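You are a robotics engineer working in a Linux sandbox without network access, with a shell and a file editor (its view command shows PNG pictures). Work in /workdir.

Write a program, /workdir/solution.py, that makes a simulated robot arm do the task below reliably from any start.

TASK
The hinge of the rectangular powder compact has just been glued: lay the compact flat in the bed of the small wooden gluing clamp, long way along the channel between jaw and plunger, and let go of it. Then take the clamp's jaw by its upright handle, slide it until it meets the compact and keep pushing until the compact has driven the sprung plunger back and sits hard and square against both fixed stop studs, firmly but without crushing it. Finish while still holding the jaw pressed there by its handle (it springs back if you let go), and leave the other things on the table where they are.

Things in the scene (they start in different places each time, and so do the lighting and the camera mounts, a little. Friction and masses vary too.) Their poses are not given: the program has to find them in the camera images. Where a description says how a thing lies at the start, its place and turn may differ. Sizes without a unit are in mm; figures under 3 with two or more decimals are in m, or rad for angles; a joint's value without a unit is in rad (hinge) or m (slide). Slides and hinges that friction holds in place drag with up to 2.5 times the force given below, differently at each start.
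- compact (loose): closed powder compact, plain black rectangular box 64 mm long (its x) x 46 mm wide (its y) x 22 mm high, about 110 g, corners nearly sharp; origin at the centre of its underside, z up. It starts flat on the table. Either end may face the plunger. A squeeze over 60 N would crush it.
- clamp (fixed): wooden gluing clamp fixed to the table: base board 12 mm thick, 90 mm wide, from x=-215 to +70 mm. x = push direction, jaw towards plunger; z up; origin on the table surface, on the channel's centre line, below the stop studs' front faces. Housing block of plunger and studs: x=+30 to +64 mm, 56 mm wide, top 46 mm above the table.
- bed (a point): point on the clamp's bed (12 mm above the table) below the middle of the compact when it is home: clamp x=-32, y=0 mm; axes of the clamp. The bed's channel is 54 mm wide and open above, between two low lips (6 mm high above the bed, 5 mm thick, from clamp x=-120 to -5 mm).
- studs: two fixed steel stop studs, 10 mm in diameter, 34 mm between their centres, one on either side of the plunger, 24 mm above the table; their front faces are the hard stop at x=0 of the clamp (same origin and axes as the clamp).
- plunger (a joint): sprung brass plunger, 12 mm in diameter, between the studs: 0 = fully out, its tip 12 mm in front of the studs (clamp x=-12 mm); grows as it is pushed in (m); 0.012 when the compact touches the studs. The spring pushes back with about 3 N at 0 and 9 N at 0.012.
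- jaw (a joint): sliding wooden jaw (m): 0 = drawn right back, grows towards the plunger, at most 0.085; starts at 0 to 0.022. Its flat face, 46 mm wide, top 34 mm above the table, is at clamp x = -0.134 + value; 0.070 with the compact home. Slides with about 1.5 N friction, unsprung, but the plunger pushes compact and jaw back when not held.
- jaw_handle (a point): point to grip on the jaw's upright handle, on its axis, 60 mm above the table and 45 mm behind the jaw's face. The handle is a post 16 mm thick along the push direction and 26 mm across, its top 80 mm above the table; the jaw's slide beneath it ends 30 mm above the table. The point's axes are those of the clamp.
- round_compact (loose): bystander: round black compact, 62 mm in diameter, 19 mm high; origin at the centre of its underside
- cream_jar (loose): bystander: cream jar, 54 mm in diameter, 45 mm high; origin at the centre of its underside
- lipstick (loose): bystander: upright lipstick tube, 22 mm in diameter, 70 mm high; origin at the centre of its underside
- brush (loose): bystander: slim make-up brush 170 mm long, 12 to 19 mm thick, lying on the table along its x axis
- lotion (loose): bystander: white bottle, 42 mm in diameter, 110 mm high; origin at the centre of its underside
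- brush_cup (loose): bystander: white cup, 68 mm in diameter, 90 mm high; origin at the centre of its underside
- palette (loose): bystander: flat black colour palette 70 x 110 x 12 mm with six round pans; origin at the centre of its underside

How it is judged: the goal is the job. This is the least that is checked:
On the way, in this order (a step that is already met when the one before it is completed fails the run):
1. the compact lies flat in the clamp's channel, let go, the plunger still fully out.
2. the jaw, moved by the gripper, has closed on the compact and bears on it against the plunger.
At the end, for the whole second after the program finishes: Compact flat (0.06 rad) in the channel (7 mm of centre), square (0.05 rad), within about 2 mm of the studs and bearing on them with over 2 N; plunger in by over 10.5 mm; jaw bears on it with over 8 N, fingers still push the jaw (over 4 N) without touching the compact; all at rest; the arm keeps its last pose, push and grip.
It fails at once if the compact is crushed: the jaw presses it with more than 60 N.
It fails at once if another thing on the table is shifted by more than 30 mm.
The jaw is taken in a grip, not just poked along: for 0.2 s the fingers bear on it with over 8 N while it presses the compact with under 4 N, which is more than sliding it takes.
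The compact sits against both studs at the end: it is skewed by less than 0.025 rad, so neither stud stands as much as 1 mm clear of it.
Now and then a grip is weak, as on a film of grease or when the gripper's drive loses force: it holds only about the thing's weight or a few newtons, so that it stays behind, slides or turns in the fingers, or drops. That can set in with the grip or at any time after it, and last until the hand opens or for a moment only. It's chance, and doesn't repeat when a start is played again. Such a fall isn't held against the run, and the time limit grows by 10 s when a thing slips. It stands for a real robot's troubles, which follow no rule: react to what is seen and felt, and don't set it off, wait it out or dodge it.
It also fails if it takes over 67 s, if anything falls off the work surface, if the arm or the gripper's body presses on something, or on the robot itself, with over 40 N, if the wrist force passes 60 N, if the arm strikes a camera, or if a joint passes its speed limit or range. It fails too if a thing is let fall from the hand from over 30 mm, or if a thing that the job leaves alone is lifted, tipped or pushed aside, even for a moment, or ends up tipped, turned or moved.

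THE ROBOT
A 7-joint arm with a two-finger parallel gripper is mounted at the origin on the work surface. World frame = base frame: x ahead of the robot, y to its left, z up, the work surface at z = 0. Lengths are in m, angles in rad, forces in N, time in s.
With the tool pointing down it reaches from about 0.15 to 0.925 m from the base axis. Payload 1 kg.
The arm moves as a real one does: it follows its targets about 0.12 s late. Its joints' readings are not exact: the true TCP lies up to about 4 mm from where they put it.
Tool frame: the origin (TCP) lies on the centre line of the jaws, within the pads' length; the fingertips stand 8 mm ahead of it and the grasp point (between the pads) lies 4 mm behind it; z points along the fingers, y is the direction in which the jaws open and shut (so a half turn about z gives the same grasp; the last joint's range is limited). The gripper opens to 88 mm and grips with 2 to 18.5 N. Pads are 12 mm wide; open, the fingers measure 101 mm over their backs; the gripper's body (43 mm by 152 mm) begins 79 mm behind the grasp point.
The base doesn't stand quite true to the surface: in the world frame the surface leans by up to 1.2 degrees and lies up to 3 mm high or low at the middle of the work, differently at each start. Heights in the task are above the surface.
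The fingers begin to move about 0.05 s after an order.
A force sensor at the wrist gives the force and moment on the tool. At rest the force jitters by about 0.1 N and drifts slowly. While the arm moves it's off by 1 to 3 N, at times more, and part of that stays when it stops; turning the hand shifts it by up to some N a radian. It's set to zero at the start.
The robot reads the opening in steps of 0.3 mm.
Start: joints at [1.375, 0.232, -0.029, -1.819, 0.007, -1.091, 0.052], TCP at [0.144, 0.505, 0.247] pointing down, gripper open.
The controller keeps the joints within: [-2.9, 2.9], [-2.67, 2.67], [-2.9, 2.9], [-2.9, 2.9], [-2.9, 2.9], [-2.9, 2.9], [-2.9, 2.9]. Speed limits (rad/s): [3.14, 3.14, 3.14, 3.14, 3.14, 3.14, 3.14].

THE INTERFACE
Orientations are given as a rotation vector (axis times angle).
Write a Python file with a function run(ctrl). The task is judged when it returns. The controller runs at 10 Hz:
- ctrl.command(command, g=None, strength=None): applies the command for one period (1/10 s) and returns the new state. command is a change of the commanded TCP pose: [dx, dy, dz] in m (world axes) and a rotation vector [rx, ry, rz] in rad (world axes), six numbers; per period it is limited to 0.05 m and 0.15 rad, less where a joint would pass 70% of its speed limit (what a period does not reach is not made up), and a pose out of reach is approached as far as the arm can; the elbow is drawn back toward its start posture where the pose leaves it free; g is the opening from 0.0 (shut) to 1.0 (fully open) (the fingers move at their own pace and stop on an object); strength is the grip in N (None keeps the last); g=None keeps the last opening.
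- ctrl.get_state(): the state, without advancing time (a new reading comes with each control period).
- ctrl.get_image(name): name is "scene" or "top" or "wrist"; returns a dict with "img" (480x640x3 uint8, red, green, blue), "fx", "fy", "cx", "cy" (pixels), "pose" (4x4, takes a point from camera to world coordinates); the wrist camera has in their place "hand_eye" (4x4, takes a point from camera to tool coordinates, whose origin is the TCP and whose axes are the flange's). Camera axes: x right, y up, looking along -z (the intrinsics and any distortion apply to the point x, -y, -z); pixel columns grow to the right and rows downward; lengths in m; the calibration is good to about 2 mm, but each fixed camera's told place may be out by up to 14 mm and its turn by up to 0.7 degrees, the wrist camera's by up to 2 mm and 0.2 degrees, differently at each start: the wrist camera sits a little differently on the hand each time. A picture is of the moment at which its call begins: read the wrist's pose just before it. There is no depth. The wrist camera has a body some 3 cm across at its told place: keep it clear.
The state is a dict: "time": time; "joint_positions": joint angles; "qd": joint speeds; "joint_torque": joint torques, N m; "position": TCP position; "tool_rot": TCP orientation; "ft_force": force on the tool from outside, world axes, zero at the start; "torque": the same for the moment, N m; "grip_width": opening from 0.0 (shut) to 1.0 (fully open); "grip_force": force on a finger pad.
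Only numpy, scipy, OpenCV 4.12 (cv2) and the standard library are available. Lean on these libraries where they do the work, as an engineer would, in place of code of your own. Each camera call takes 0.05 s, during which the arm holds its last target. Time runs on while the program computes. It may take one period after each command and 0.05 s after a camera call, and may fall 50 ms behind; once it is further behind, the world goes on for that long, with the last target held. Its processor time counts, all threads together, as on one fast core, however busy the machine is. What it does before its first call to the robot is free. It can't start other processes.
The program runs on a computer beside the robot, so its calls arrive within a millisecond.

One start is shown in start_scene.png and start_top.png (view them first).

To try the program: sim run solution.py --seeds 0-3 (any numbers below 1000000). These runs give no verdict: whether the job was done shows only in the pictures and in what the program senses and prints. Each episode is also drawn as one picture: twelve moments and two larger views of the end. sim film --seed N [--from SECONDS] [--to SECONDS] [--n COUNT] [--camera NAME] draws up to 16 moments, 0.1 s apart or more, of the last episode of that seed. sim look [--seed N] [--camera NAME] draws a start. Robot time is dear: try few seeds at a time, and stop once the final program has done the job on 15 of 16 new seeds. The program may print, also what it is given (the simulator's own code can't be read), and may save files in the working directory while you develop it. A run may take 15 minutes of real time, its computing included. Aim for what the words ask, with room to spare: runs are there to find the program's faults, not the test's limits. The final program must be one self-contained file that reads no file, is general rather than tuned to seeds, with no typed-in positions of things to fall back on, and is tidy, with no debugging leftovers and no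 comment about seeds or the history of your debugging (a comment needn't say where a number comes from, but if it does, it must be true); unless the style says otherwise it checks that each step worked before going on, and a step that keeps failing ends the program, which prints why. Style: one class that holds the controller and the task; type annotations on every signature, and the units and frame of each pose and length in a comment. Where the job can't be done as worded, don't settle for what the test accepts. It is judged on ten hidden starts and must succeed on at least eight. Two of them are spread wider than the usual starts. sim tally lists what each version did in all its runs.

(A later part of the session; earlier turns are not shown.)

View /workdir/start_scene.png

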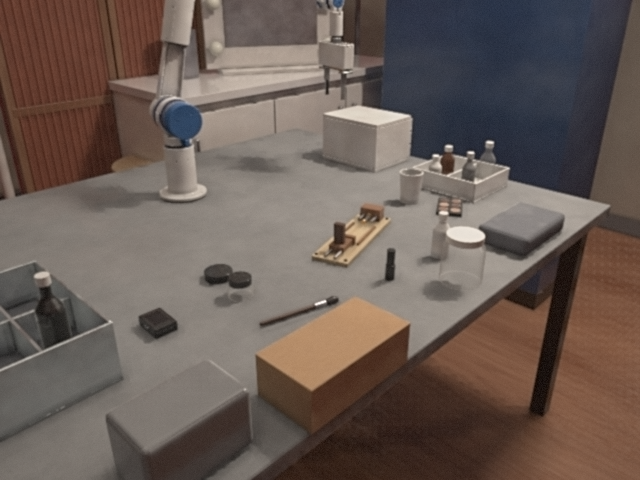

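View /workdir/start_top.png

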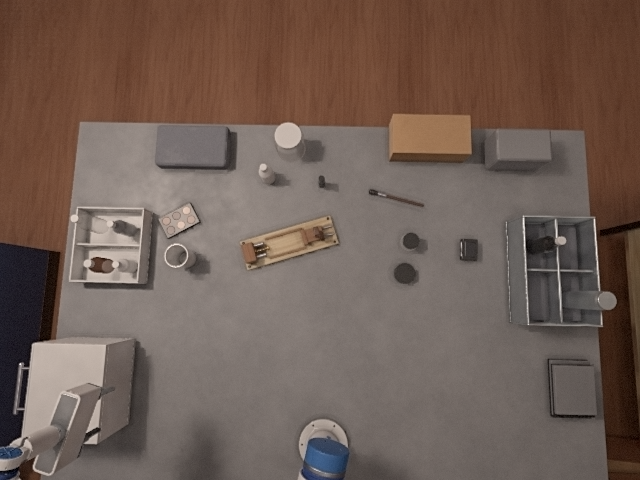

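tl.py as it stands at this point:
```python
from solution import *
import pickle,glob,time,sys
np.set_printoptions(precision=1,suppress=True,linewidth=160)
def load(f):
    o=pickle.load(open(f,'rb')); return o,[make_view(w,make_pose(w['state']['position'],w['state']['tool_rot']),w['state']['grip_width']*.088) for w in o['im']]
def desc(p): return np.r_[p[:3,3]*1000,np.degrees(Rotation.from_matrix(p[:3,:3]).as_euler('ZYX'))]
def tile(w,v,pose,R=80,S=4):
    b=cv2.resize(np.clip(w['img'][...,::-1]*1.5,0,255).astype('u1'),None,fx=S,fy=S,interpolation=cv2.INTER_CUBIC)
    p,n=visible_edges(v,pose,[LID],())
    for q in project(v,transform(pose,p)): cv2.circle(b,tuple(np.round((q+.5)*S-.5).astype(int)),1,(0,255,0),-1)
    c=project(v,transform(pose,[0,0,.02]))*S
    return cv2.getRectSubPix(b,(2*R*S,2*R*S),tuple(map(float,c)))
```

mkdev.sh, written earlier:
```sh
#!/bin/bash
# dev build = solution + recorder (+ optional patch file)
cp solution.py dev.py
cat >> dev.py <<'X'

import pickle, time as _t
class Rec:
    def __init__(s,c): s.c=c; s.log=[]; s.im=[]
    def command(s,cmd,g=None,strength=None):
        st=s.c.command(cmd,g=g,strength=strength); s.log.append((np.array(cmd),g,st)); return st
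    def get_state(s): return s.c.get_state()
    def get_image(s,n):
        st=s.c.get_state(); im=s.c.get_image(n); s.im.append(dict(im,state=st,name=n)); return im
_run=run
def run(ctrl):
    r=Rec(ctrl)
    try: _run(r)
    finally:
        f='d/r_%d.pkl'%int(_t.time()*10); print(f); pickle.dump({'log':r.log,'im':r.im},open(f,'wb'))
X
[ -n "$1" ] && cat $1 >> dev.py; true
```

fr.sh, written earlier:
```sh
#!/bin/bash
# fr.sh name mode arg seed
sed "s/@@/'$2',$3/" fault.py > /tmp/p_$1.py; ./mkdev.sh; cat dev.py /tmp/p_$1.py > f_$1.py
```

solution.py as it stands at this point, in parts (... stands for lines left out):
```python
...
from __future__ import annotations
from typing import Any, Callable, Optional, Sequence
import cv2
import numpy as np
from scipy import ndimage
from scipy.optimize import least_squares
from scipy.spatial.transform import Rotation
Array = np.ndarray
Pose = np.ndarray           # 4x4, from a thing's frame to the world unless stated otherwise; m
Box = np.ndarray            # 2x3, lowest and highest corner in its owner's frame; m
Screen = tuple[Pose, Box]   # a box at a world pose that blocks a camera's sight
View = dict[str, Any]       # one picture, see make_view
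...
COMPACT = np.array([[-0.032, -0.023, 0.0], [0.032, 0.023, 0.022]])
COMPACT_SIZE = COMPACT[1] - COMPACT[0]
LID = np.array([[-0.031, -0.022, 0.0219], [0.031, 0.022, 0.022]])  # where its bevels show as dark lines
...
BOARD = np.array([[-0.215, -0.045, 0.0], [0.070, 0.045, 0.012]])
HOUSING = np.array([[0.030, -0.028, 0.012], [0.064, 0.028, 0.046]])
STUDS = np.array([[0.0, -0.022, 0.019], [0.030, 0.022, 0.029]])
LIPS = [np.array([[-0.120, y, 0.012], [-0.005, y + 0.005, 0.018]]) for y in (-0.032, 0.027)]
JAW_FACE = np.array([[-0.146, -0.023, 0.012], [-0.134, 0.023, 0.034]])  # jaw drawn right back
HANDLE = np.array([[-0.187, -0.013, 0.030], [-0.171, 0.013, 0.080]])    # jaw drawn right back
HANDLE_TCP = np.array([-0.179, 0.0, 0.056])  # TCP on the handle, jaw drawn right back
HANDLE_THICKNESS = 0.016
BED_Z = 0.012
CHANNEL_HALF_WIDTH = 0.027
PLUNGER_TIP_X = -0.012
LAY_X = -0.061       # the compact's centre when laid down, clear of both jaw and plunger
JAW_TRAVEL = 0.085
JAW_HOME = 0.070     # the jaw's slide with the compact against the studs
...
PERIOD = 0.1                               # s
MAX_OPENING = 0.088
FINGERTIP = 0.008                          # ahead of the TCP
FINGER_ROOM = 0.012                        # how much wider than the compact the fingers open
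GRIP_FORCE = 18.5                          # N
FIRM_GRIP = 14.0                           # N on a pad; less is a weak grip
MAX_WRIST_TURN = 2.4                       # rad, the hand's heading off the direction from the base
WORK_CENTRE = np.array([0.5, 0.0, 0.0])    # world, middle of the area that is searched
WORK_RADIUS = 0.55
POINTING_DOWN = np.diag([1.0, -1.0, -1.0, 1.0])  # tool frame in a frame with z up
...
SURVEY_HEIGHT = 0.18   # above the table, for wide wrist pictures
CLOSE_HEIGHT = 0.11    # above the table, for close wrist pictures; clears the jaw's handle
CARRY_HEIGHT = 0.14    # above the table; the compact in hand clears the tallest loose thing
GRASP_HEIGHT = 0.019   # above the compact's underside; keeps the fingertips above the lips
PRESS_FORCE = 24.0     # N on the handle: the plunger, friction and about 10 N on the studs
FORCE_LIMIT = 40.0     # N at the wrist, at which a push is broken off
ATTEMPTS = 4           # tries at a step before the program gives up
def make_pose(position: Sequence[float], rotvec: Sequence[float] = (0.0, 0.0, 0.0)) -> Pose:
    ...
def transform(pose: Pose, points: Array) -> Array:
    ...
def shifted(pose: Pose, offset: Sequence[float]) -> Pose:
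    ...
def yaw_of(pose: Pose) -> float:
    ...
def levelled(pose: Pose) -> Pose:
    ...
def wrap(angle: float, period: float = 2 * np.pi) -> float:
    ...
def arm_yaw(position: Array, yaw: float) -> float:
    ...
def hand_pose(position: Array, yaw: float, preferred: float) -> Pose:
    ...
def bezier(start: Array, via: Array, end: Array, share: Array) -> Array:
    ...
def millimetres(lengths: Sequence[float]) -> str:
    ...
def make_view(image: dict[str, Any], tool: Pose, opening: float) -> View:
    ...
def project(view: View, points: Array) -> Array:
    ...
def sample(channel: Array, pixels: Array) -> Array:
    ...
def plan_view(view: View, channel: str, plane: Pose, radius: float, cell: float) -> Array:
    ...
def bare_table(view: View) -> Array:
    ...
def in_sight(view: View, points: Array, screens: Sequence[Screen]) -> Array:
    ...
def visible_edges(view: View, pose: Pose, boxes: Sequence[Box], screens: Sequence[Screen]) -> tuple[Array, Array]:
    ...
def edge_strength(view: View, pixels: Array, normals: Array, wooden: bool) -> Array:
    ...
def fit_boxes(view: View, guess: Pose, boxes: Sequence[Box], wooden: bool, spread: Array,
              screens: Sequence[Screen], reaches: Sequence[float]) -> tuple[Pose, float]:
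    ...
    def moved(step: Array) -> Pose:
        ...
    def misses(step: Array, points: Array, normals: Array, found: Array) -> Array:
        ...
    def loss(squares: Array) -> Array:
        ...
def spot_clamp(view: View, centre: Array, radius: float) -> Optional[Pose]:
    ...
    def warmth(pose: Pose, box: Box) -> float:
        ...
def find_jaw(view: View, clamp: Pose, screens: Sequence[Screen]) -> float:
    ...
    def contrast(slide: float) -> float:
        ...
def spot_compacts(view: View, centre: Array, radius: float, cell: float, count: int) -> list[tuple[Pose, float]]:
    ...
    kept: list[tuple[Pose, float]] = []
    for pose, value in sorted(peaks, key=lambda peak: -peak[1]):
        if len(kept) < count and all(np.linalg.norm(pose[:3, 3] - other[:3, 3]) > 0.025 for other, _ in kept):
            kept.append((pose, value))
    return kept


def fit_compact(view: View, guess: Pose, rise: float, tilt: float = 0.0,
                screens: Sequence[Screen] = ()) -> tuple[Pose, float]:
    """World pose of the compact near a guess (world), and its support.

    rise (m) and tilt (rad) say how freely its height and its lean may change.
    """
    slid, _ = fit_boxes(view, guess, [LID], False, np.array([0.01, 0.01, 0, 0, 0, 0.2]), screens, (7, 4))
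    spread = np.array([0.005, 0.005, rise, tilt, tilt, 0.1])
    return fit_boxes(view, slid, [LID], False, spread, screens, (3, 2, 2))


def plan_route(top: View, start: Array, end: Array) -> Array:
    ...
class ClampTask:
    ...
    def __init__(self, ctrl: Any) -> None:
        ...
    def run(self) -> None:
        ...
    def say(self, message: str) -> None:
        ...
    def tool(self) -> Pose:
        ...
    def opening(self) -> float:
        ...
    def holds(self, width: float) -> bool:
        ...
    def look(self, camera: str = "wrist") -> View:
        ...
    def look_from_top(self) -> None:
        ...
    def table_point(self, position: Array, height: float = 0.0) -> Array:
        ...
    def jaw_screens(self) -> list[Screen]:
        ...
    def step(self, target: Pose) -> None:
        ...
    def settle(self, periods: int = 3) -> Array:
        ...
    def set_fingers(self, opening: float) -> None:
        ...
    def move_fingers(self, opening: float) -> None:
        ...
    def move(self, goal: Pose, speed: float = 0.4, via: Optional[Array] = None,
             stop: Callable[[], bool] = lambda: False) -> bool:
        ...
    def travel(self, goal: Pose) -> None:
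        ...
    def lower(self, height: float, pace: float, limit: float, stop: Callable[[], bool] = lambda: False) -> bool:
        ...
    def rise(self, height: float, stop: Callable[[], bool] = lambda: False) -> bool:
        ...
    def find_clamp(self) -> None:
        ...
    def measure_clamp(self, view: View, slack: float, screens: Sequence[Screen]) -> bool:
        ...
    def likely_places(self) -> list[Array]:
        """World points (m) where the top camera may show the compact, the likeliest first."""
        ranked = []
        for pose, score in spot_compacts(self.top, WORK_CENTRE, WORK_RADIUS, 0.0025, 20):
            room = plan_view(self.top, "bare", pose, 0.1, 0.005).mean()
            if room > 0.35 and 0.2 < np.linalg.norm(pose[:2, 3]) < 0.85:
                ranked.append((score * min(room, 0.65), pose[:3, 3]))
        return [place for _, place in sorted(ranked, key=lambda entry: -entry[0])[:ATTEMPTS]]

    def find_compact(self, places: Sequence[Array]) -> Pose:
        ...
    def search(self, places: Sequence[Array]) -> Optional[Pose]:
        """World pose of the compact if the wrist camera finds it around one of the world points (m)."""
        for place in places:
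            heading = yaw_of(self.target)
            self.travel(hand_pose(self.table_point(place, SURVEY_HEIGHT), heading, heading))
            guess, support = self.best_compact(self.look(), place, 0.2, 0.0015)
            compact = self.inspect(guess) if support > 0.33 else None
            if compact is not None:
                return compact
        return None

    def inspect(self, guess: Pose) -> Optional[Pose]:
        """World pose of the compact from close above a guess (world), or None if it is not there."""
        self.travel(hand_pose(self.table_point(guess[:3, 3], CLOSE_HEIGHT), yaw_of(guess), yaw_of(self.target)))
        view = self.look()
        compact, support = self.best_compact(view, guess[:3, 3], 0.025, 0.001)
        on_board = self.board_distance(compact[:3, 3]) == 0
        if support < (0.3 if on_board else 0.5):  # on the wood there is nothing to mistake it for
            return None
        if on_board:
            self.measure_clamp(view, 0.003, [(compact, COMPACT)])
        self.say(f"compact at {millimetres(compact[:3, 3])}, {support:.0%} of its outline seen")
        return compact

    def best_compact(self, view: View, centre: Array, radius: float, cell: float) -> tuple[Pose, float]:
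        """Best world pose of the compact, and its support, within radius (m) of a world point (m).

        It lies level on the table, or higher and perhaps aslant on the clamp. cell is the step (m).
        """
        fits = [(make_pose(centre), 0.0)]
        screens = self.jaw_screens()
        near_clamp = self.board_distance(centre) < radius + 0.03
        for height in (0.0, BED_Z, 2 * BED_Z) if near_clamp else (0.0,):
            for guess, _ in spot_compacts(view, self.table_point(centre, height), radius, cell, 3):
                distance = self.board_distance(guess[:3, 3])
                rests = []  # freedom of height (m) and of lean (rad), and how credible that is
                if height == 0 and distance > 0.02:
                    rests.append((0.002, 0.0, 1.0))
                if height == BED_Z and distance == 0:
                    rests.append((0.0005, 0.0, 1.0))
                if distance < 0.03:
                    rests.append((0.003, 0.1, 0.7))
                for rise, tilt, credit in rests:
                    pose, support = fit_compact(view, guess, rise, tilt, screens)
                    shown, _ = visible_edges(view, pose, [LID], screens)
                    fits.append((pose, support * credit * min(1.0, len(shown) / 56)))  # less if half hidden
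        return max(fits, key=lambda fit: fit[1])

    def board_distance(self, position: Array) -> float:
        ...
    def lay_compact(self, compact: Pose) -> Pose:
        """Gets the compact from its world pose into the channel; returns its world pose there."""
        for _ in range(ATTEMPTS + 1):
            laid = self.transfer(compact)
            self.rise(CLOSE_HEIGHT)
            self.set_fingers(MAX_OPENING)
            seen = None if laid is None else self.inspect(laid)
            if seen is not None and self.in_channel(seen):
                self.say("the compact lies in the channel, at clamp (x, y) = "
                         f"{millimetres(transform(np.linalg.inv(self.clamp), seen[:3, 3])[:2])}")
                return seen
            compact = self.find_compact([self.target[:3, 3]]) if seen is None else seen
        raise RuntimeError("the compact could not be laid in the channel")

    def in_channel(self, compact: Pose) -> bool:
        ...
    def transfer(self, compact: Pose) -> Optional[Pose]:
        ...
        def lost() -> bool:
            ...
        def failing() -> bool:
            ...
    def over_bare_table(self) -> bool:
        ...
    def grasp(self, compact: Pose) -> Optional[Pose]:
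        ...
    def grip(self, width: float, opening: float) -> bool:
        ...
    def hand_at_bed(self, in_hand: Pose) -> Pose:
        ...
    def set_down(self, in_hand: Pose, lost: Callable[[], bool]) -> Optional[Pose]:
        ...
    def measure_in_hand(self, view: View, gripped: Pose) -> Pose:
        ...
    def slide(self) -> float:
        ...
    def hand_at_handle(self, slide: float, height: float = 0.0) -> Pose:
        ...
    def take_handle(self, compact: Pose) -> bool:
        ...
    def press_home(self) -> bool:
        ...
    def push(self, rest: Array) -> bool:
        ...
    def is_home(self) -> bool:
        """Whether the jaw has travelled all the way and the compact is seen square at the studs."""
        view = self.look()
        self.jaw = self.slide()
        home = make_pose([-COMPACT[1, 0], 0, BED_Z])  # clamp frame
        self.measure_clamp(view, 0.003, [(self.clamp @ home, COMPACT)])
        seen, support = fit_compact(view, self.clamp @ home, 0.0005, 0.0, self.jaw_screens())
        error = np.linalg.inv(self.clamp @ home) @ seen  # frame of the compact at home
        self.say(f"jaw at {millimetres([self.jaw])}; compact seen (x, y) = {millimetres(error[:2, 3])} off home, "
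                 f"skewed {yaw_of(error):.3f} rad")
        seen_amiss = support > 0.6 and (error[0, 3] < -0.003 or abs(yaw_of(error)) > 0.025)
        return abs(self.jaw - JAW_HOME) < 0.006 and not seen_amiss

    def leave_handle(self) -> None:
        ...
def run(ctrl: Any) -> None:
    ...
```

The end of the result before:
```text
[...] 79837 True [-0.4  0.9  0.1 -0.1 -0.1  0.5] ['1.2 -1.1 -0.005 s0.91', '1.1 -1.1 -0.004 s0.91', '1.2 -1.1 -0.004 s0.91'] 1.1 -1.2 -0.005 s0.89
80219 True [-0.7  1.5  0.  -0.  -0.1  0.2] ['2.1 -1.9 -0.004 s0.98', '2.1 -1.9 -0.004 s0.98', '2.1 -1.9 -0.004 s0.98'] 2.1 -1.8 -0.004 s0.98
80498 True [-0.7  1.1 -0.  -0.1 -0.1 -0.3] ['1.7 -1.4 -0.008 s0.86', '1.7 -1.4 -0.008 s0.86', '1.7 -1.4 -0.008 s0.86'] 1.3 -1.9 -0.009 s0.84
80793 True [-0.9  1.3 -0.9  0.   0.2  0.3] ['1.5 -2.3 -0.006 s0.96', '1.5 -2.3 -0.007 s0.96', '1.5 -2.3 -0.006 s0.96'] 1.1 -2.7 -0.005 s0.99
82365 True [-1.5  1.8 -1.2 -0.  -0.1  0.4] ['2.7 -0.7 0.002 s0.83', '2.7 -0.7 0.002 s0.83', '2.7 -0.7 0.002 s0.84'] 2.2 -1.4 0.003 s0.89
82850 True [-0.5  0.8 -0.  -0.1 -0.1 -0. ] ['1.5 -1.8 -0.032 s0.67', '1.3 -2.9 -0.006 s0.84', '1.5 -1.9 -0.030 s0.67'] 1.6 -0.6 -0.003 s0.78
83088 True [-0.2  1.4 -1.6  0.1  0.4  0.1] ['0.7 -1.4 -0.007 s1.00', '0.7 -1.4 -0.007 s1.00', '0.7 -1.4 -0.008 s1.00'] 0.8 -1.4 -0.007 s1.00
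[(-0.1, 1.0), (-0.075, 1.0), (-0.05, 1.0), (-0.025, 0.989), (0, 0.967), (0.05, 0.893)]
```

```bash
cd /workdir; python3 - <<'E'
s=open('solution.py').read()
def rep(a,b):
    global s
    assert a in s,a
    s=s.replace(a,b)
rep('''        seen, support = fit_compact(view, self.clamp @ home, 0.0005, 0.0, self.jaw_screens())
''','''        seen, support = max((fit_compact(view, self.clamp @ shifted(home, [0, y, 0]), 0.002, 0.0, self.jaw_screens())
                             for y in (0.0, -0.002, 0.002)), key=lambda fit: fit[1])
''')
rep("support > 0.6 and (error[0, 3] < -0.003 or abs(yaw_of(error)) > 0.025)","support > 0.8 and (error[0, 3] < -0.003 or abs(yaw_of(error)) > 0.025)")
rep('"""Whether the jaw has travelled all the way and the compact is seen square at the studs."""','"""Whether the jaw has travelled all the way and the camera shows no gap or skew at the studs."""')
rep("            if room > 0.35 and 0.2 < np.linalg.norm(pose[:2, 3]) < 0.85:","            searched = np.linalg.norm(pose[:3, 3] - WORK_CENTRE) < WORK_RADIUS\n            if searched and room > 0.35 and 0.2 < np.linalg.norm(pose[:2, 3]) < 0.85:")
open('solution.py','w').write(s)
E
./fr.sh g weak 0.33; sim run f_g.py --seeds 1; ./fr.sh f drop 0.06; sim run f_f.py --seeds 7
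```

```text
seed 1: ran (42.67 s, 0.67 s of it while the program computed)
  peaks (forces smoothed over 0.04 s; joint_speed as a share of its limit): {'wrist_N': 24.44, 'joint_speed': 0.38}
  printed:
    [  2.7 s] clamp at 628.3, 280.7, -1.5 mm, heading 1.92 rad
    [  6.0 s] compact at 461.4, -139.4, -0.6 mm, 100% of its outline seen
    FAULT weak 12.4167 [ 0.486 -0.05   0.139]
    [ 12.5 s] the grip on the compact has weakened; putting it down
    [ 17.7 s] compact at 500.8, -0.5, -0.7 mm, 100% of its outline seen
    [ 29.9 s] compact at 649.4, 222.9, 10.4 mm, 73% of its outline seen
    [ 29.9 s] the compact lies in the channel, at clamp (x, y) = -61.0, 0.1 mm
    [ 39.7 s] pushing with 22.4 N
    [ 39.7 s] jaw at 68.4 mm; compact seen (x, y) = 1.4, -0.7 mm off home, skewed -0.004 rad
    [ 39.9 s] the compact is held against the studs
    after [22.9, 23.2, 23.3, 23.6, 23.8, 23.8, 24.0, 24.2, 24.1, 24.3, 24.1, 24.2, 24.2, 24.1, 24.3]
    d/r_17992184031.pkl
seed 1 drawn, picture: /workdir/pics/film_23_1.png
1 run
seed 7: ran (42.02 s, 1.32 s of it while the program computed)
  peaks (forces smoothed over 0.04 s; joint_speed as a share of its limit): {'wrist_N': 26.07, 'joint_speed': 0.34}
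  printed:
    [  2.9 s] clamp at 652.9, 198.7, 5.1 mm, heading 1.34 rad
    [  6.3 s] compact at 513.9, -204.0, -0.9 mm, 100% of its outline seen
    FAULT drop 14.7167 [0.591 0.157 0.146]
    [ 15.1 s] the compact has slipped out of the fingers
    [ 18.5 s] compact at 661.1, 149.7, 16.9 mm, 82% of its outline seen
    [ 29.2 s] compact at 641.4, 144.9, 23.2 mm, 68% of its outline seen
    [ 29.2 s] the compact lies in the channel, at clamp (x, y) = -54.6, -1.0 mm
    [ 39.1 s] pushing with 23.9 N
    [ 39.1 s] jaw at 69.2 mm; compact seen (x, y) = 0.8, -1.9 mm off home, skewed -0.009 rad
    [ 39.2 s] the compact is held against the studs
    after [25.3, 25.7, 25.6, 25.6, 25.7, 26.0, 26.0, 26.0, 26.2, 26.2, 26.4, 26.5, 26.5, 26.6, 26.5]
    d/r_17992184411.pkl
seed 7 drawn, picture: /workdir/pics/film_24_7.png
1 run
```

```bash
cd /workdir; python3 - <<'E'
s=open('solution.py').read()
def rep(a,b):
    global s
    assert a in s,a
    s=s.replace(a,b)
rep("place, 0.2, 0.0015)","place, 0.2, 0.0015, True)")
rep("self.inspect(guess) if","self.inspect(guess, True) if")
rep("self.inspect(laid)","self.inspect(laid, False)")
rep('''    def inspect(self, guess: Pose) -> Optional[Pose]:
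        """World pose of the compact from close above a guess (world), or None if it is not there."""''','''    def inspect(self, guess: Pose, aslant: bool) -> Optional[Pose]:
        """World pose of the compact from close above a guess (world), or None if it is not there.

        aslant says whether it may be leaning on the clamp.
        """''')
rep("0.025, 0.001)","0.025, 0.001, aslant)")
rep("radius: float, cell: float) -> tuple[Pose, float]:\n        \"\"\"Best","radius: float, cell: float, aslant: bool) -> tuple[Pose, float]:\n        \"\"\"Best")
rep("It lies level on the table, or higher and perhaps aslant on the clamp. cell is the step (m).","It lies level on the table or the bed or, if aslant, may lean on the clamp. cell is the step (m).")
rep("if distance < 0.03:","if aslant and distance < 0.03:")
rep("if on_board:\n","if on_board:\n")
rep("        if support < (0.3 if on_board else 0.5):  # on the wood there is nothing to mistake it for","        if support < (0.35 if on_board else 0.5):  # on the wood there is nothing to mistake it for")
open('solution.py','w').write(s)
E
awk 'length>120{print FILENAME": "FNR": "length}' solution.py; sim run solution.py --seeds 1000-1003; sim run solution.py --seeds 1004-1007
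```

```text
seed 1000: ran (32.14 s, 0.44 s of it while the program computed)
  peaks (forces smoothed over 0.04 s; joint_speed as a share of its limit): {'wrist_N': 24.85, 'joint_speed': 0.34}
  printed:
    [  2.7 s] clamp at 565.0, 174.5, -3.5 mm, heading 1.32 rad
    [  7.6 s] compact at 657.6, -277.7, 0.5 mm, 96% of its outline seen
    [ 21.4 s] compact at 552.5, 115.8, 7.0 mm, 50% of its outline seen
    [ 21.4 s] the compact lies in the channel, at clamp (x, y) = -59.2, -2.2 mm
    [ 30.6 s] pushing with 24.5 N
    [ 30.6 s] jaw at 70.0 mm; compact seen (x, y) = 0.9, -1.2 mm off home, skewed -0.012 rad
    [ 30.8 s] the compact is held against the studs
seed 1001: ran (30.14 s, 0.44 s of it while the program computed)
  peaks (forces smoothed over 0.04 s; joint_speed as a share of its limit): {'wrist_N': 22.79, 'joint_speed': 0.4}
  printed:
    [  2.8 s] clamp at 542.6, 172.9, -0.3 mm, heading 1.85 rad
    [  6.2 s] compact at 578.0, -151.7, -0.8 mm, 100% of its outline seen
    [ 19.2 s] compact at 559.9, 113.6, 11.0 mm, 76% of its outline seen
    [ 19.2 s] the compact lies in the channel, at clamp (x, y) = -61.5, -0.8 mm
    [ 28.7 s] pushing with 22.7 N
    [ 28.7 s] jaw at 71.4 mm; compact seen (x, y) = 2.0, -2.1 mm off home, skewed -0.000 rad
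    [ 28.8 s] the compact is held against the studs
seed 1002: ran (29.34 s, 0.54 s of it while the program computed)
  peaks (forces smoothed over 0.04 s; joint_speed as a share of its limit): {'wrist_N': 22.7, 'joint_speed': 0.36}
  printed:
    [  3.0 s] clamp at 484.0, 60.9, 2.4 mm, heading 1.47 rad
    [  5.9 s] compact at 443.6, -305.2, 2.6 mm, 98% of its outline seen
    [ 19.1 s] compact at 479.2, 1.0, 13.1 mm, 70% of its outline seen
    [ 19.1 s] the compact lies in the channel, at clamp (x, y) = -60.3, -1.7 mm
    [ 27.9 s] pushing with 22.4 N
    [ 27.9 s] jaw at 69.5 mm; compact seen (x, y) = 0.7, -0.8 mm off home, skewed -0.006 rad
    [ 28.0 s] the compact is held against the studs
seed 1003: ran (30.44 s, 0.34 s of it while the program computed)
  peaks (forces smoothed over 0.04 s; joint_speed as a share of its limit): {'wrist_N': 24.49, 'joint_speed': 0.35}
  printed:
    [  2.6 s] clamp at 581.4, 275.4, 1.9 mm, heading 1.69 rad
    [  5.9 s] compact at 584.8, -225.0, -1.0 mm, 96% of its outline seen
    [ 19.6 s] compact at 588.1, 214.7, 13.3 mm, 97% of its outline seen
    [ 19.6 s] the compact lies in the channel, at clamp (x, y) = -60.4, 0.7 mm
    [ 29.0 s] pushing with 24.3 N
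    [ 29.0 s] jaw at 69.7 mm; compact seen (x, y) = 2.0, -1.1 mm off home, skewed -0.004 rad
    [ 29.1 s] the compact is held against the studs
seed 1000 drawn, picture: /workdir/pics/film_28_1000.png
seed 1001 drawn, picture: /workdir/pics/film_28_1001.png
seed 1002 drawn, picture: /workdir/pics/film_28_1002.png
seed 1003 drawn, picture: /workdir/pics/film_28_1003.png
4 run
seed 1004: ran (32.31 s, 0.41 s of it while the program computed)
  peaks (forces smoothed over 0.04 s; joint_speed as a share of its limit): {'wrist_N': 23.19, 'joint_speed': 0.35}
  printed:
    [  2.5 s] clamp at 459.7, 175.8, 1.6 mm, heading 1.47 rad
    [  7.9 s] compact at 584.6, -281.7, -0.8 mm, 71% of its outline seen
    [ 22.2 s] compact at 452.9, 115.3, 12.8 mm, 84% of its outline seen
    [ 22.2 s] the compact lies in the channel, at clamp (x, y) = -61.0, -0.0 mm
    [ 30.9 s] pushing with 22.5 N
    [ 30.9 s] jaw at 70.4 mm; compact seen (x, y) = 1.2, -1.5 mm off home, skewed -0.002 rad
    [ 31.0 s] the compact is held against the studs
seed 1005: ran (30.82 s, 0.42 s of it while the program computed)
  peaks (forces smoothed over 0.04 s; joint_speed as a share of its limit): {'wrist_N': 25.02, 'joint_speed': 0.39}
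  printed:
    [  2.2 s] clamp at 437.5, 277.7, 2.6 mm, heading 1.67 rad
    [  5.5 s] compact at 449.8, -265.1, 2.5 mm, 70% of its outline seen
    [ 20.4 s] compact at 445.1, 218.6, 14.0 mm, 58% of its outline seen
    [ 20.4 s] the compact lies in the channel, at clamp (x, y) = -59.2, -2.1 mm
    [ 29.4 s] pushing with 25.0 N
    [ 29.4 s] jaw at 70.1 mm; compact seen (x, y) = 2.4, -1.0 mm off home, skewed -0.004 rad
    [ 29.5 s] the compact is held against the studs
seed 1006: ran (30.34 s, 0.44 s of it while the program computed)
  peaks (forces smoothed over 0.04 s; joint_speed as a share of its limit): {'wrist_N': 24.97, 'joint_speed': 0.29}
  printed:
    [  2.6 s] clamp at 577.3, 236.5, 2.0 mm, heading 1.35 rad
    [  5.8 s] compact at 565.9, -219.7, 2.7 mm, 63% of its outline seen
    [ 19.7 s] compact at 562.7, 177.4, 13.4 mm, 59% of its outline seen
    [ 19.7 s] the compact lies in the channel, at clamp (x, y) = -60.4, 1.1 mm
    [ 28.9 s] pushing with 24.6 N
    [ 28.9 s] jaw at 69.4 mm; compact seen (x, y) = 2.6, -0.8 mm off home, skewed -0.007 rad
    [ 29.0 s] the compact is held against the studs
seed 1007: ran (32.03 s, 0.33 s of it while the program computed)
  peaks (forces smoothed over 0.04 s; joint_speed as a share of its limit): {'wrist_N': 24.6, 'joint_speed': 0.35}
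  printed:
    [  2.6 s] clamp at 588.2, 245.3, -2.9 mm, heading 1.32 rad
    [  7.7 s] compact at 576.5, -247.6, -4.8 mm, 81% of its outline seen
    [ 21.4 s] compact at 573.9, 189.8, 7.8 mm, 100% of its outline seen
    [ 21.4 s] the compact lies in the channel, at clamp (x, y) = -57.2, -0.5 mm
    [ 30.6 s] pushing with 24.5 N
    [ 30.6 s] jaw at 69.0 mm; compact seen (x, y) = 2.5, -2.2 mm off home, skewed 0.003 rad
    [ 30.7 s] the compact is held against the studs
seed 1004 drawn, picture: /workdir/pics/film_32_1004.png
seed 1005 drawn, picture: /workdir/pics/film_32_1005.png
seed 1006 drawn, picture: /workdir/pics/film_32_1006.png
seed 1007 drawn, picture: /workdir/pics/film_32_1007.png
4 run
```

```bash
cd /workdir; cat > /tmp/short.py <<'E'

def _th(self,c): raise RuntimeError('dev stop')
ClampTask.take_handle=_th
E
./mkdev.sh /tmp/short.py; sim run dev.py --seeds 1000,1005,1006 | grep -v drawn; cat > t6.py <<'E'
from tl import *
class C:
    def __init__(s,st): s.st=st
    def get_state(s): return s.st
def cases(files):
  for f in files:
    o,V=load(f); T=ClampTask(C(o['im'][0]['state']))
    r=spot_clamp(V[0],WORK_CENTRE,WORK_RADIUS); T.clamp=spot_clamp(V[1],transform(r,[-.07,0,0]),.22); T.measure_clamp(V[1],.02,[]); T.jaw=find_jaw(V[1],T.clamp,[])
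    for w,v in zip(o['im'],V):
        st=w['state']
        if abs(st['position'][2]-T.clamp[2,3]-.11)<.006 and st['grip_width']>.9: yield f,T,w,v
if __name__=='__main__':
  tiles=[]
  for f,T,w,v in cases(sorted(glob.glob('d/r_*'))[-3:]):
    p,s=T.best_compact(v,w['state']['position'],.025,.001,False); print(f,desc(p),round(s,2)); tiles.append(tile(w,v,p,75))
  cv2.imwrite('m.png',np.vstack([np.hstack(tiles[0:6:2]),np.hstack(tiles[1:6:2])]))
E
python3 t6.py
```

View /workdir/m.png

```text
seed 1000: ran (22.69 s, 0.39 s of it while the program computed)
  peaks (forces smoothed over 0.04 s; joint_speed as a share of its limit): {'wrist_N': 10.7, 'joint_speed': 0.35}
  printed:
    [  2.7 s] clamp at 565.0, 174.5, -3.6 mm, heading 1.32 rad
    [  7.5 s] compact at 657.5, -277.7, 0.5 mm, 96% of its outline seen
    [ 21.3 s] compact at 550.6, 117.0, 7.2 mm, 70% of its outline seen
    [ 21.3 s] the compact lies in the channel, at clamp (x, y) = -58.7, -0.1 mm
    [ 21.3 s] stopped: dev stop
    d/r_17992185583.pkl
seed 1005: ran (21.77 s, 0.47 s of it while the program computed)
  peaks (forces smoothed over 0.04 s; joint_speed as a share of its limit): {'wrist_N': 12.69, 'joint_speed': 0.39}
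  printed:
    [  2.2 s] clamp at 437.5, 277.7, 2.7 mm, heading 1.67 rad
    [  5.5 s] compact at 449.7, -265.9, 1.4 mm, 80% of its outline seen
    [ 20.3 s] compact at 445.0, 217.8, 14.2 mm, 48% of its outline seen
    [ 20.3 s] the compact lies in the channel, at clamp (x, y) = -59.9, -1.9 mm
    [ 20.3 s] stopped: dev stop
    d/r_17992185595.pkl
seed 1006: ran (20.69 s, 0.39 s of it while the program computed)
  peaks (forces smoothed over 0.04 s; joint_speed as a share of its limit): {'wrist_N': 11.59, 'joint_speed': 0.29}
  printed:
    [  2.6 s] clamp at 577.3, 236.4, 1.9 mm, heading 1.35 rad
    [  5.8 s] compact at 566.0, -219.7, 2.4 mm, 70% of its outline seen
    [ 19.2 s] compact at 561.0, 169.5, 13.3 mm, 73% of its outline seen
    [ 19.2 s] the compact lies in the channel, at clamp (x, y) = -68.4, 1.0 mm
    [ 19.2 s] stopped: dev stop
    d/r_17992185585.pkl
3 run
d/r_17992185583.pkl [ 657.5 -277.7    0.5  140.6    0.     0. ] 0.96
d/r_17992185583.pkl [550.5 117.3   8.2  77.3   0.    0. ] 0.69
d/r_17992185585.pkl [ 566.  -219.7    2.4  114.7    0.     0. ] 0.64
d/r_17992185585.pkl [561.  169.6  13.7  76.3   0.    0. ] 0.73
d/r_17992185595.pkl [ 449.7 -265.8    1.4   86.9    0.     0. ] 0.78
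d/r_17992185595.pkl [444.9 217.9  14.6  94.5   0.    0. ] 0.52
```

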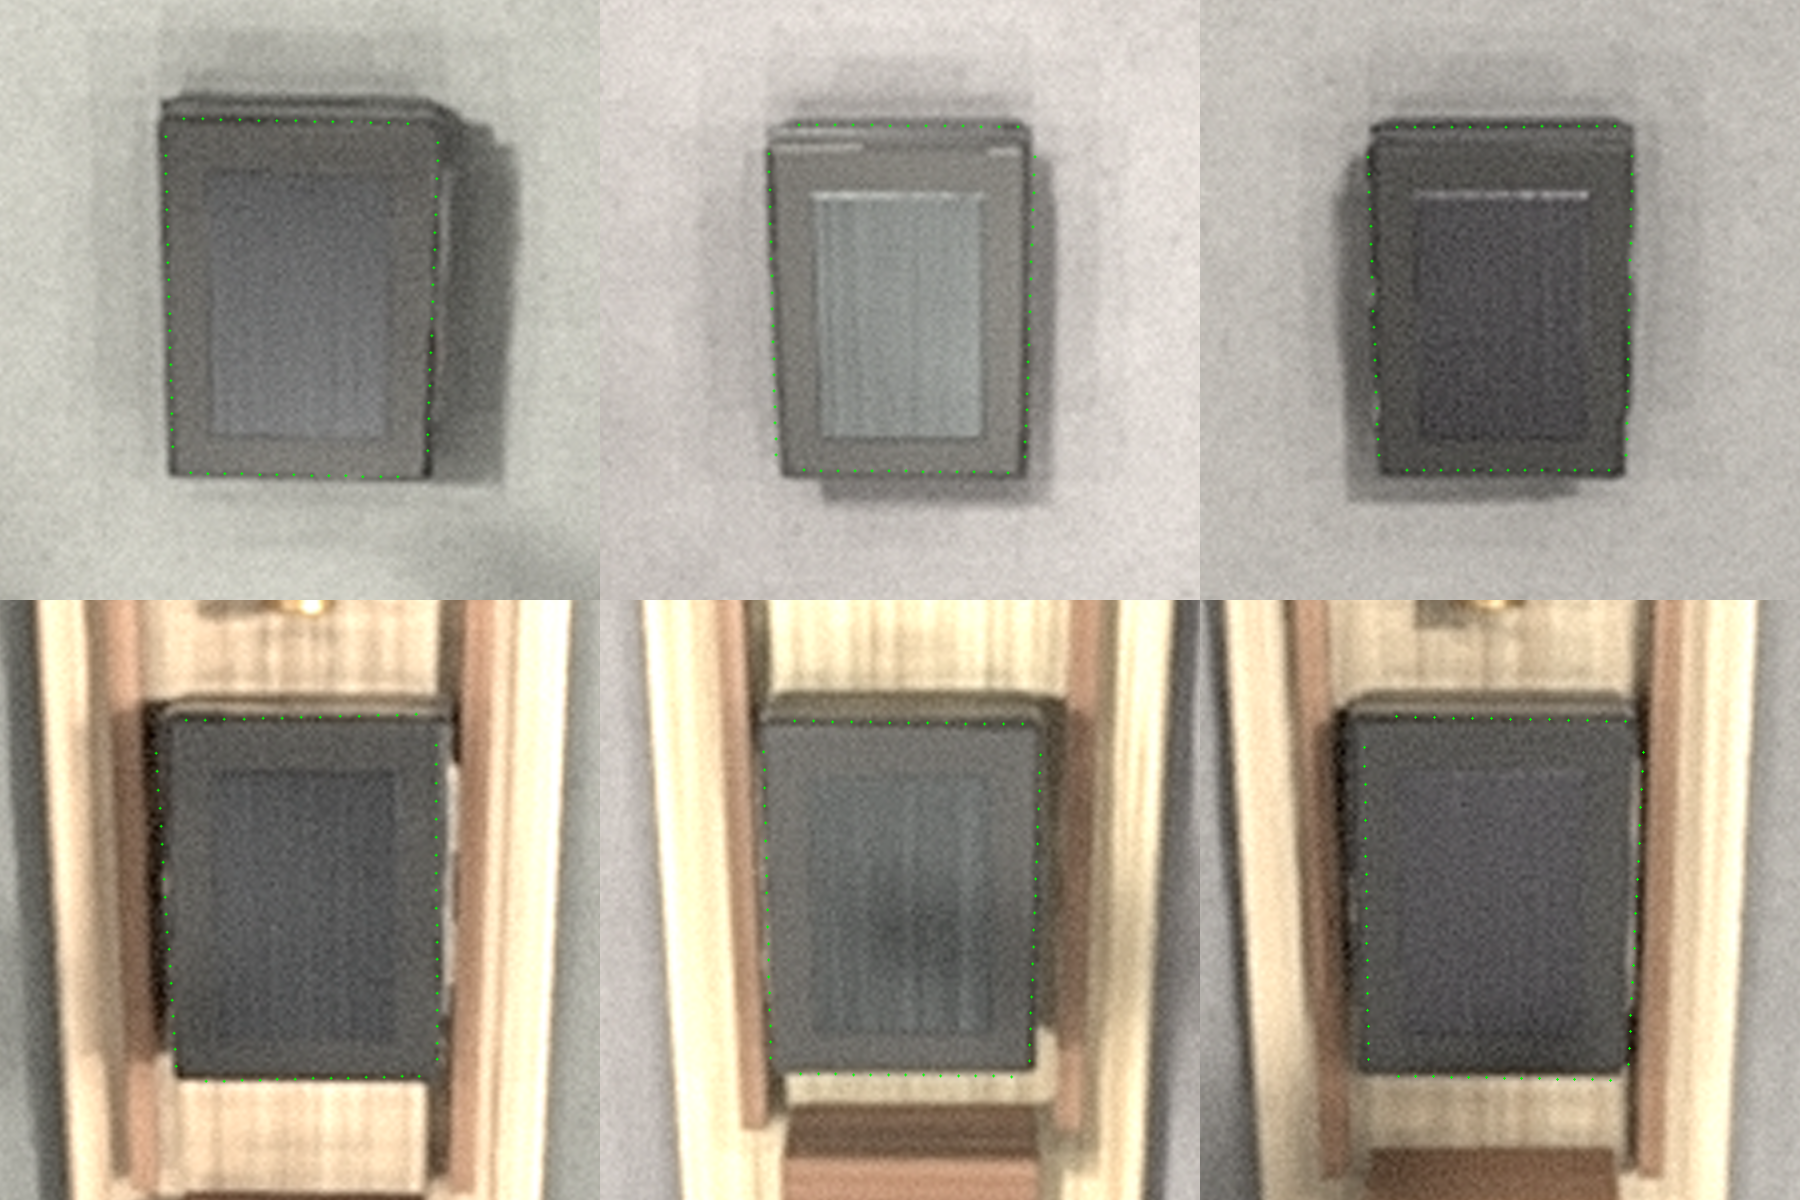

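```bash
cd /workdir; cp solution.py v1.py; python3 - <<'E'
s=open('solution.py').read()
def rep(a,b):
    global s
    assert a in s,a
    s=s.replace(a,b)
rep('''    slid, _ = fit_boxes(view, guess, [LID], False, np.array([0.01, 0.01, 0, 0, 0, 0.2]), screens, (7, 4))
    spread = np.array([0.005, 0.005, rise, tilt, tilt, 0.1])
    return fit_boxes(view, slid, [LID], False, spread, screens, (3, 2, 2))
''','''    spread = np.array([0.005, 0.005, rise, tilt, tilt, 0.1])
    return fit_boxes(view, snap_lid(view, guess, rise, screens), [LID], False, spread, screens,
                     (3, 2, 2) if tilt else (1.5, 1.5))
''')
rep('''def fit_compact(''','''def snap_lid(view: View, guess: Pose, rise: float, screens: Sequence[Screen]) -> Pose:
    """The world pose near a guess (world) whose lid outline lies on the most edge, by trying them all.

    Its height may change by three times rise (m). Trying all keeps the hinge and the lower edges
    of the compact from catching the fit.
    """
    points, normals = visible_edges(view, guess, [LID], screens)
    if len(points) < 20:
        return guess
    pixels = project(view, transform(guess, points))
    offsets = np.arange(-24, 24.1, 0.5)  # px
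    profiles = edge_strength(view, pixels[:, None] + offsets[:, None] * normals[:, None], normals[:, None], False)
    profiles = np.sqrt(np.clip(profiles, 0, 0.3))
    shifts, turns = np.linspace(-0.005, 0.005, 17), np.linspace(-0.06, 0.06, 7)  # m, rad
    steps = np.stack(np.meshgrid(shifts, shifts, np.linspace(-3, 3, 5) * rise, turns), axis=-1).reshape(-1, 4)
    nudges = [make_pose(axis[:3], [0, 0, axis[3]]) for axis in 1e-4 * np.eye(4)]
    rates = [np.sum((project(view, transform(guess @ nudge, points)) - pixels) * normals, axis=1) / 1e-4
             for nudge in nudges]  # how fast each point crosses its edge; px per m or rad
    places = np.clip(np.rint((steps @ rates - offsets[0]) * 2), 0, len(offsets) - 1).astype(int)
    best = steps[np.argmax(profiles[np.arange(len(points)), places].sum(axis=1))]
    return guess @ make_pose(best[:3], [0, 0, best[3]])


def fit_compact(''')
open('solution.py','w').write(s)
E
cat > t7.py <<'E'
from t6 import *
import v1
tiles=[];A=[]
for f,T,w,v in cases(sorted(glob.glob('d/r_*'))[1:]):
    T1=v1.ClampTask(C(w['state'])); T1.clamp,T1.jaw=T.clamp,T.jaw
    t=time.process_time(); p,s=T.best_compact(v,w['state']['position'],.025,.001,False); dt=time.process_time()-t
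    p1,s1=T1.best_compact(v,w['state']['position'],.025,.001,False)
    L=desc(np.linalg.inv(T.clamp)@p); L[3]=(L[3]+90)%180-90
    print(f[-9:-4],L[:4],'new %.2f old %.2f'%(s,s1),desc(p)[:4]-desc(p1)[:4],round(dt,2))
E
python3 t7.py; python3 - <<'E'
from t6 import *
import v1
tiles=[]
for f in sorted(glob.glob('d/r_*'))[7:]:
    o,V=load(f)
    for w,v in zip(o['im'],V):
        if 43<w['state']['grip_width']*88<48:
            g=POINTING_DOWN@make_pose([0,0,-.019 if f>'d/r_17992182000' else -.017]); R=[]
            for M in (ClampTask,v1.ClampTask):
                T=M(C(w['state'])); t=time.process_time(); h=T.measure_in_hand(v,g); R+=[desc(np.linalg.inv(g)@h),round(time.process_time()-t,2)]
                if '85585' in f: tiles.append(tile(w,v,T.tool()@h,100))
            T=ClampTask(C(w['state']))
            print(f[-9:-4],*R,[round(fit_compact(v,T.tool()@make_pose([0,0,0],[0,a,0])@g,.002)[1],2) for a in (0,-.2,.2,-.4,.4)])
cv2.imwrite('m.png',np.hstack(tiles))
E
```

View /workdir/m.png

```text
76056 [-273.7   85.4    0.1   27.2] new 1.00 old 1.00 [ 0.2 -0.4 -1.4 -0. ] 0.25
76056 [-61.   -0.7  10.9  -0.1] new 0.98 old 0.94 [-0.1 -0.3 -1.2 -0. ] 0.31
76056 [-61.2  -0.8  10.8   0. ] new 0.93 old 0.87 [-0.2 -0.6 -1.4 -0.2] 0.29
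76056 [-60.9   3.4  11.4  -0.1] new 1.00 old 1.00 [-0.1 -0.1 -0.6 -0. ] 0.3
77240 [-350.7 -154.4    0.6  -49.8] new 0.86 old 0.85 [ 0.8  0.4  1.9 -0.2] 0.21
77240 [-57.1   1.   11.9   0.6] new 0.90 old 0.87 [-0.1  0.2  0.7 -0.2] 0.26
77278 [-666.5 -147.9    2.7   17.3] new 1.00 old 0.95 [-0.4 -0.6 -1.6 -0.1] 0.21
77278 [-59.9  -0.7  13.1   0.6] new 1.00 old 0.97 [0.1 0.4 0.7 0. ] 0.32
77371 [-255.6  -92.4   -1.1   57.1] new 1.00 old 1.00 [ 0. -0.  0. -0.] 0.24
77371 [-57.6   0.   10.    0.4] new 0.93 old 0.77 [-0.4 -0.3 -1.4  0.1] 0.33
77371 [-60.9   0.5  10.7   0.5] new 0.86 old 0.70 [-0.5 -0.  -0.8 -0.6] 0.3
77371 [-62.7   1.   10.    0.5] new 0.85 old 0.69 [-2.2  0.2 -1.9  0.2] 0.3
77371 [-62.9   1.3   9.9   2. ] new 0.88 old 0.81 [-0.4 -0.3 -1.5  0.3] 0.28
77385 [-516.7 -198.2   -0.5   40.4] new 0.97 old 0.92 [-0.3  0.6 -1.8 -0. ] 0.23
77385 [-60.    0.2  11.1   0.6] new 0.79 old 0.53 [-2.   0.1 -1.7  1.7] 0.27
77385 [-63.4   0.7  11.1   1.4] new 0.84 old 0.63 [-0.  -0.  -1.5 -0.4] 0.33
77385 [-60.9   0.2  11.1   0.7] new 0.80 old 0.52 [-2.1  0.3 -1.7  1.6] 0.28
77385 [-61.1   0.2  11.2   0.8] new 0.74 old 0.55 [-2.1  0.2 -1.5  2.1] 0.31
78903 [-255.8  -92.5   -0.7   56.9] new 1.00 old 1.00 [ 0.  -0.  -0.1 -0.1] 0.2
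78903 [-56.9  -0.3  10.1   0. ] new 0.85 old 0.72 [-0.7 -0.3 -1.6 -0.9] 0.35
78912 [-516.6 -198.2   -0.8   40.3] new 1.00 old 1.00 [-0.2  0.5 -1.4 -0.1] 0.26
78912 [-60.8  -0.8  11.8   0.3] new 0.78 old 0.55 [-1.7  0.3 -0.9  2.1] 0.32
78916 [-271.1   91.3   -1.8   11.7] new 1.00 old 1.00 [-0.1  0.3 -0.9 -0.2] 0.2
78916 [-61.7  -0.4  10.4   0.4] new 1.00 old 1.00 [ 0.1 -0.4 -1.2  0. ] 0.3
78933 [-571.3   18.    -5.4   67.8] new 0.31 old 0.28 [ 0.9  0.1 -0.3 -8.4] 0.22
78933 [-518.9  -72.6   -2.1    4.2] new 1.00 old 1.00 [ 0.  -0.2  0.7  0. ] 0.25
78933 [-57.1   0.5  12.1  -0.2] new 0.81 old 0.70 [ 1.4  0.2  0.7 -1.4] 0.31
79837 [-337.5  299.7    1.6  -45.8] new 1.00 old 1.00 [0.1 0.2 0.6 0. ] 0.25
79837 [-128.7  132.1   -0.4   -8.3] new 0.98 old 0.98 [0. 0. 0. 0.] 0.23
79837 [-62.2  -1.1  10.3   0.4] new 0.81 old 0.59 [ 1.  -0.4 -1.7 -1.8] 0.32
80219 [-422.8 -213.4   -3.7  -14.9] new 0.90 old 0.57 [-2.7 -3.6 -6.4  1.7] 0.24
80219 [-57.1  -6.7  10.8 -32.9] new 0.90 old 0.80 [-0.3 -0.2 -1.3 -0.1] 0.29
80219 [-59.9  -0.7  10.7   1.1] new 0.94 old 0.74 [-0.6 -0.3 -1.3 -0.4] 0.32
80498 [-333.6    2.2   -1.6  -20.9] new 0.88 old 0.87 [-0.1 -0.4 -1.1 -0.1] 0.27
80498 [-60.8   0.5  11.4   0.7] new 0.92 old 0.89 [ 0.1 -0.2 -0.7 -0.3] 0.32
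80793 [-466.   -74.7   -1.2  -71.8] new 0.98 old 0.95 [0.  0.  0.2 0.1] 0.24
80793 [-59.4  -1.7  10.   -0.3] new 0.71 old 0.70 [ 1.7 -1.2 -1.7 -0.2] 0.28
82365 [-532.2   35.6    0.7   59.2] new 0.98 old 0.98 [-0.2  0.3 -1.1  0.1] 0.26
82365 [-60.8   0.3  12.8   0.7] new 0.71 old 0.70 [ 1.  -0.2 -0.   0.8] 0.34
82850 [-424.2   44.5   -1.4  -49.9] new 1.00 old 1.00 [-0.4 -0.2 -1.5 -0. ] 0.23
82850 [-31.   70.5  -6.2  -0.3] new 0.79 old 0.71 [-0.1 -0.7 -3.2  0.4] 0.28
82850 [-59.3  -1.4  10.9   1.2] new 0.99 old 0.78 [-0.2 -0.2 -1.4  0.4] 0.3
82850 [-43.   -3.3  13.2  -0.2] new 0.94 old 0.91 [ 0.  -0.2  0.7 -0.2] 0.31
82850 [-61.6  -0.8  11.1   0.3] new 1.00 old 0.84 [-0.1 -0.2 -1.3 -0.1] 0.32
83088 [-617.9  157.6    1.    17.4] new 0.97 old 0.97 [-0.1  0.2 -0.6 -0.1] 0.25
83088 [-61.   -1.7  10.4   0.3] new 0.76 old 0.62 [ 3.4  0.4 -1.8 -0.2] 0.32
84031 [-337.9  300.2    0.3  -45.8] new 1.00 old 1.00 [0. 0. 0. 0.] 0.22
84031 [-220.9  215.8    0.3  -30.1] new 1.00 old 1.00 [-0.  -0.  -0.1  0. ] 0.26
84031 [-62.   -0.9  10.4   0.4] new 0.90 old 0.73 [ 0.6 -0.3 -1.5 -0.7] 0.31
84411 [-424.1   44.5   -1.2  -49.8] new 1.00 old 1.00 [-0.3 -0.2 -1.2  0. ] 0.23
84411 [-45.7 -18.8  11.  -67.1] new 0.90 old 0.81 [-0.2  0.1 -1.4 -0.1] 0.32
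84411 [-60.2   0.3  11.    3.2] new 0.88 old 0.68 [-1.7  0.  -1.8  2.8] 0.27
85583 [-416.1 -200.6    2.    64.7] new 0.96 old 0.96 [ 0.2 -0.3  1.1 -0. ] 0.24
85583 [-59.    0.2  12.3   0.9] new 0.73 old 0.69 [-0.2  0.2  0.8 -0.6] 0.31
85585 [-451.1  -92.3   -0.2   38.8] new 0.95 old 0.64 [ 1.8 -4.2 -8.   1.3] 0.25
85585 [-68.8   1.   11.4  -0.7] new 0.87 old 0.73 [ 0.  -0.2 -1.5  0.2] 0.34
85595 [-542.6   41.3    3.7   -8.9] new 0.91 old 0.78 [-0.1 -0.4 -1.6 -0.2] 0.26
85595 [-56.9   1.1  14.8  -0.3] new 0.89 old 0.52 [-3.   3.   2.2  0.8] 0.33
78912 [-0.3 -0.6 -2.6 -0.4  0.  -0. ] 0.41 [-0.1 -0.7 -2.3 -0.4  0.   0. ] 0.39 [0.96, 0.66, 0.79, 0.56, 0.5]
78916 [ 0.   0.3 -2.8 -0.1  0.   0. ] 0.44 [ 0.5  0.2 -2.2 -0.   0.   0. ] 0.4 [1.0, 0.62, 0.83, 0.6, 0.66]
78933 [ 1.1  0.3 -2.1 -0.3  0.   0. ] 0.39 [ 1.6  0.3  0.8 -0.9  0.   0. ] 0.4 [0.94, 0.6, 0.81, 0.55, 0.61]
79837 [ 0.1  1.6 -1.8 -0.1  0.   0. ] 0.37 [ 0.5  1.6 -1.2 -0.4  0.   0. ] 0.39 [0.91, 0.68, 0.87, 0.65, 0.67]
80219 [-0.2  0.5  0.7 -0.2  0.   0. ] 0.46 [-0.   0.4  0.9 -0.2  0.   0. ] 0.38 [0.88, 0.6, 0.77, 0.59, 0.51]
80498 [-1.1  0.4 -2.2 -0.1  0.   0. ] 0.35 [-0.9  0.4 -1.9 -0.1  0.  -0. ] 0.4 [0.97, 0.65, 0.67, 0.49, 0.65]
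80793 [ 0.2  0.3 -2.7  0.   0.  -0. ] 0.39 [1.2 0.6 1.  0.5 0.  0. ] 0.41 [0.94, 0.6, 0.66, 0.41, 0.62]
82850 [ 0.9  0.8  1.2 -0.3  0.   0. ] 0.4 [ 0.9  0.8  1.2 -0.2  0.   0. ] 0.41 [0.94, 0.59, 0.63, 0.52, 0.54]
83088 [ 1.2  1.1 -0.8 -0.1  0.   0. ] 0.47 [ 0.9  1.1 -1.2 -0.3  0.   0. ] 0.4 [0.96, 0.63, 0.72, 0.57, 0.69]
84031 [-0.3  1.5 -2.2 -0.   0.  -0. ] 0.36 [-0.   1.6 -1.7 -0.5  0.   0. ] 0.4 [0.98, 0.75, 0.73, 0.6, 0.62]
84411 [ 1.9  0.5  0.6 -2.7  0.   0. ] 0.45 [ 2.   0.5  0.7 -2.8  0.   0. ] 0.41 [0.69, 0.68, 0.73, 0.55, 0.62]
85583 [ 0.3  0.3 -2.6 -0.1  0.   0. ] 0.4 [ 0.4  0.2 -2.4  0.2  0.   0. ] 0.42 [0.97, 0.62, 0.78, 0.52, 0.66]
85585 [-1.8  0.5 -5.7  1.5  0.   0. ] 0.4 [  3.2  -1.    2.4  -0.4 -11.5   0.1] 0.39 [0.57, 0.52, 0.75, 0.44, 0.61]
85595 [-5.2  0.1 -1.7 -0.2  0.  -0. ] 0.37 [-5.9 -0.  -2.6  0.   0.  -0. ] 0.41 [0.99, 0.62, 0.83, 0.42, 0.58]
```

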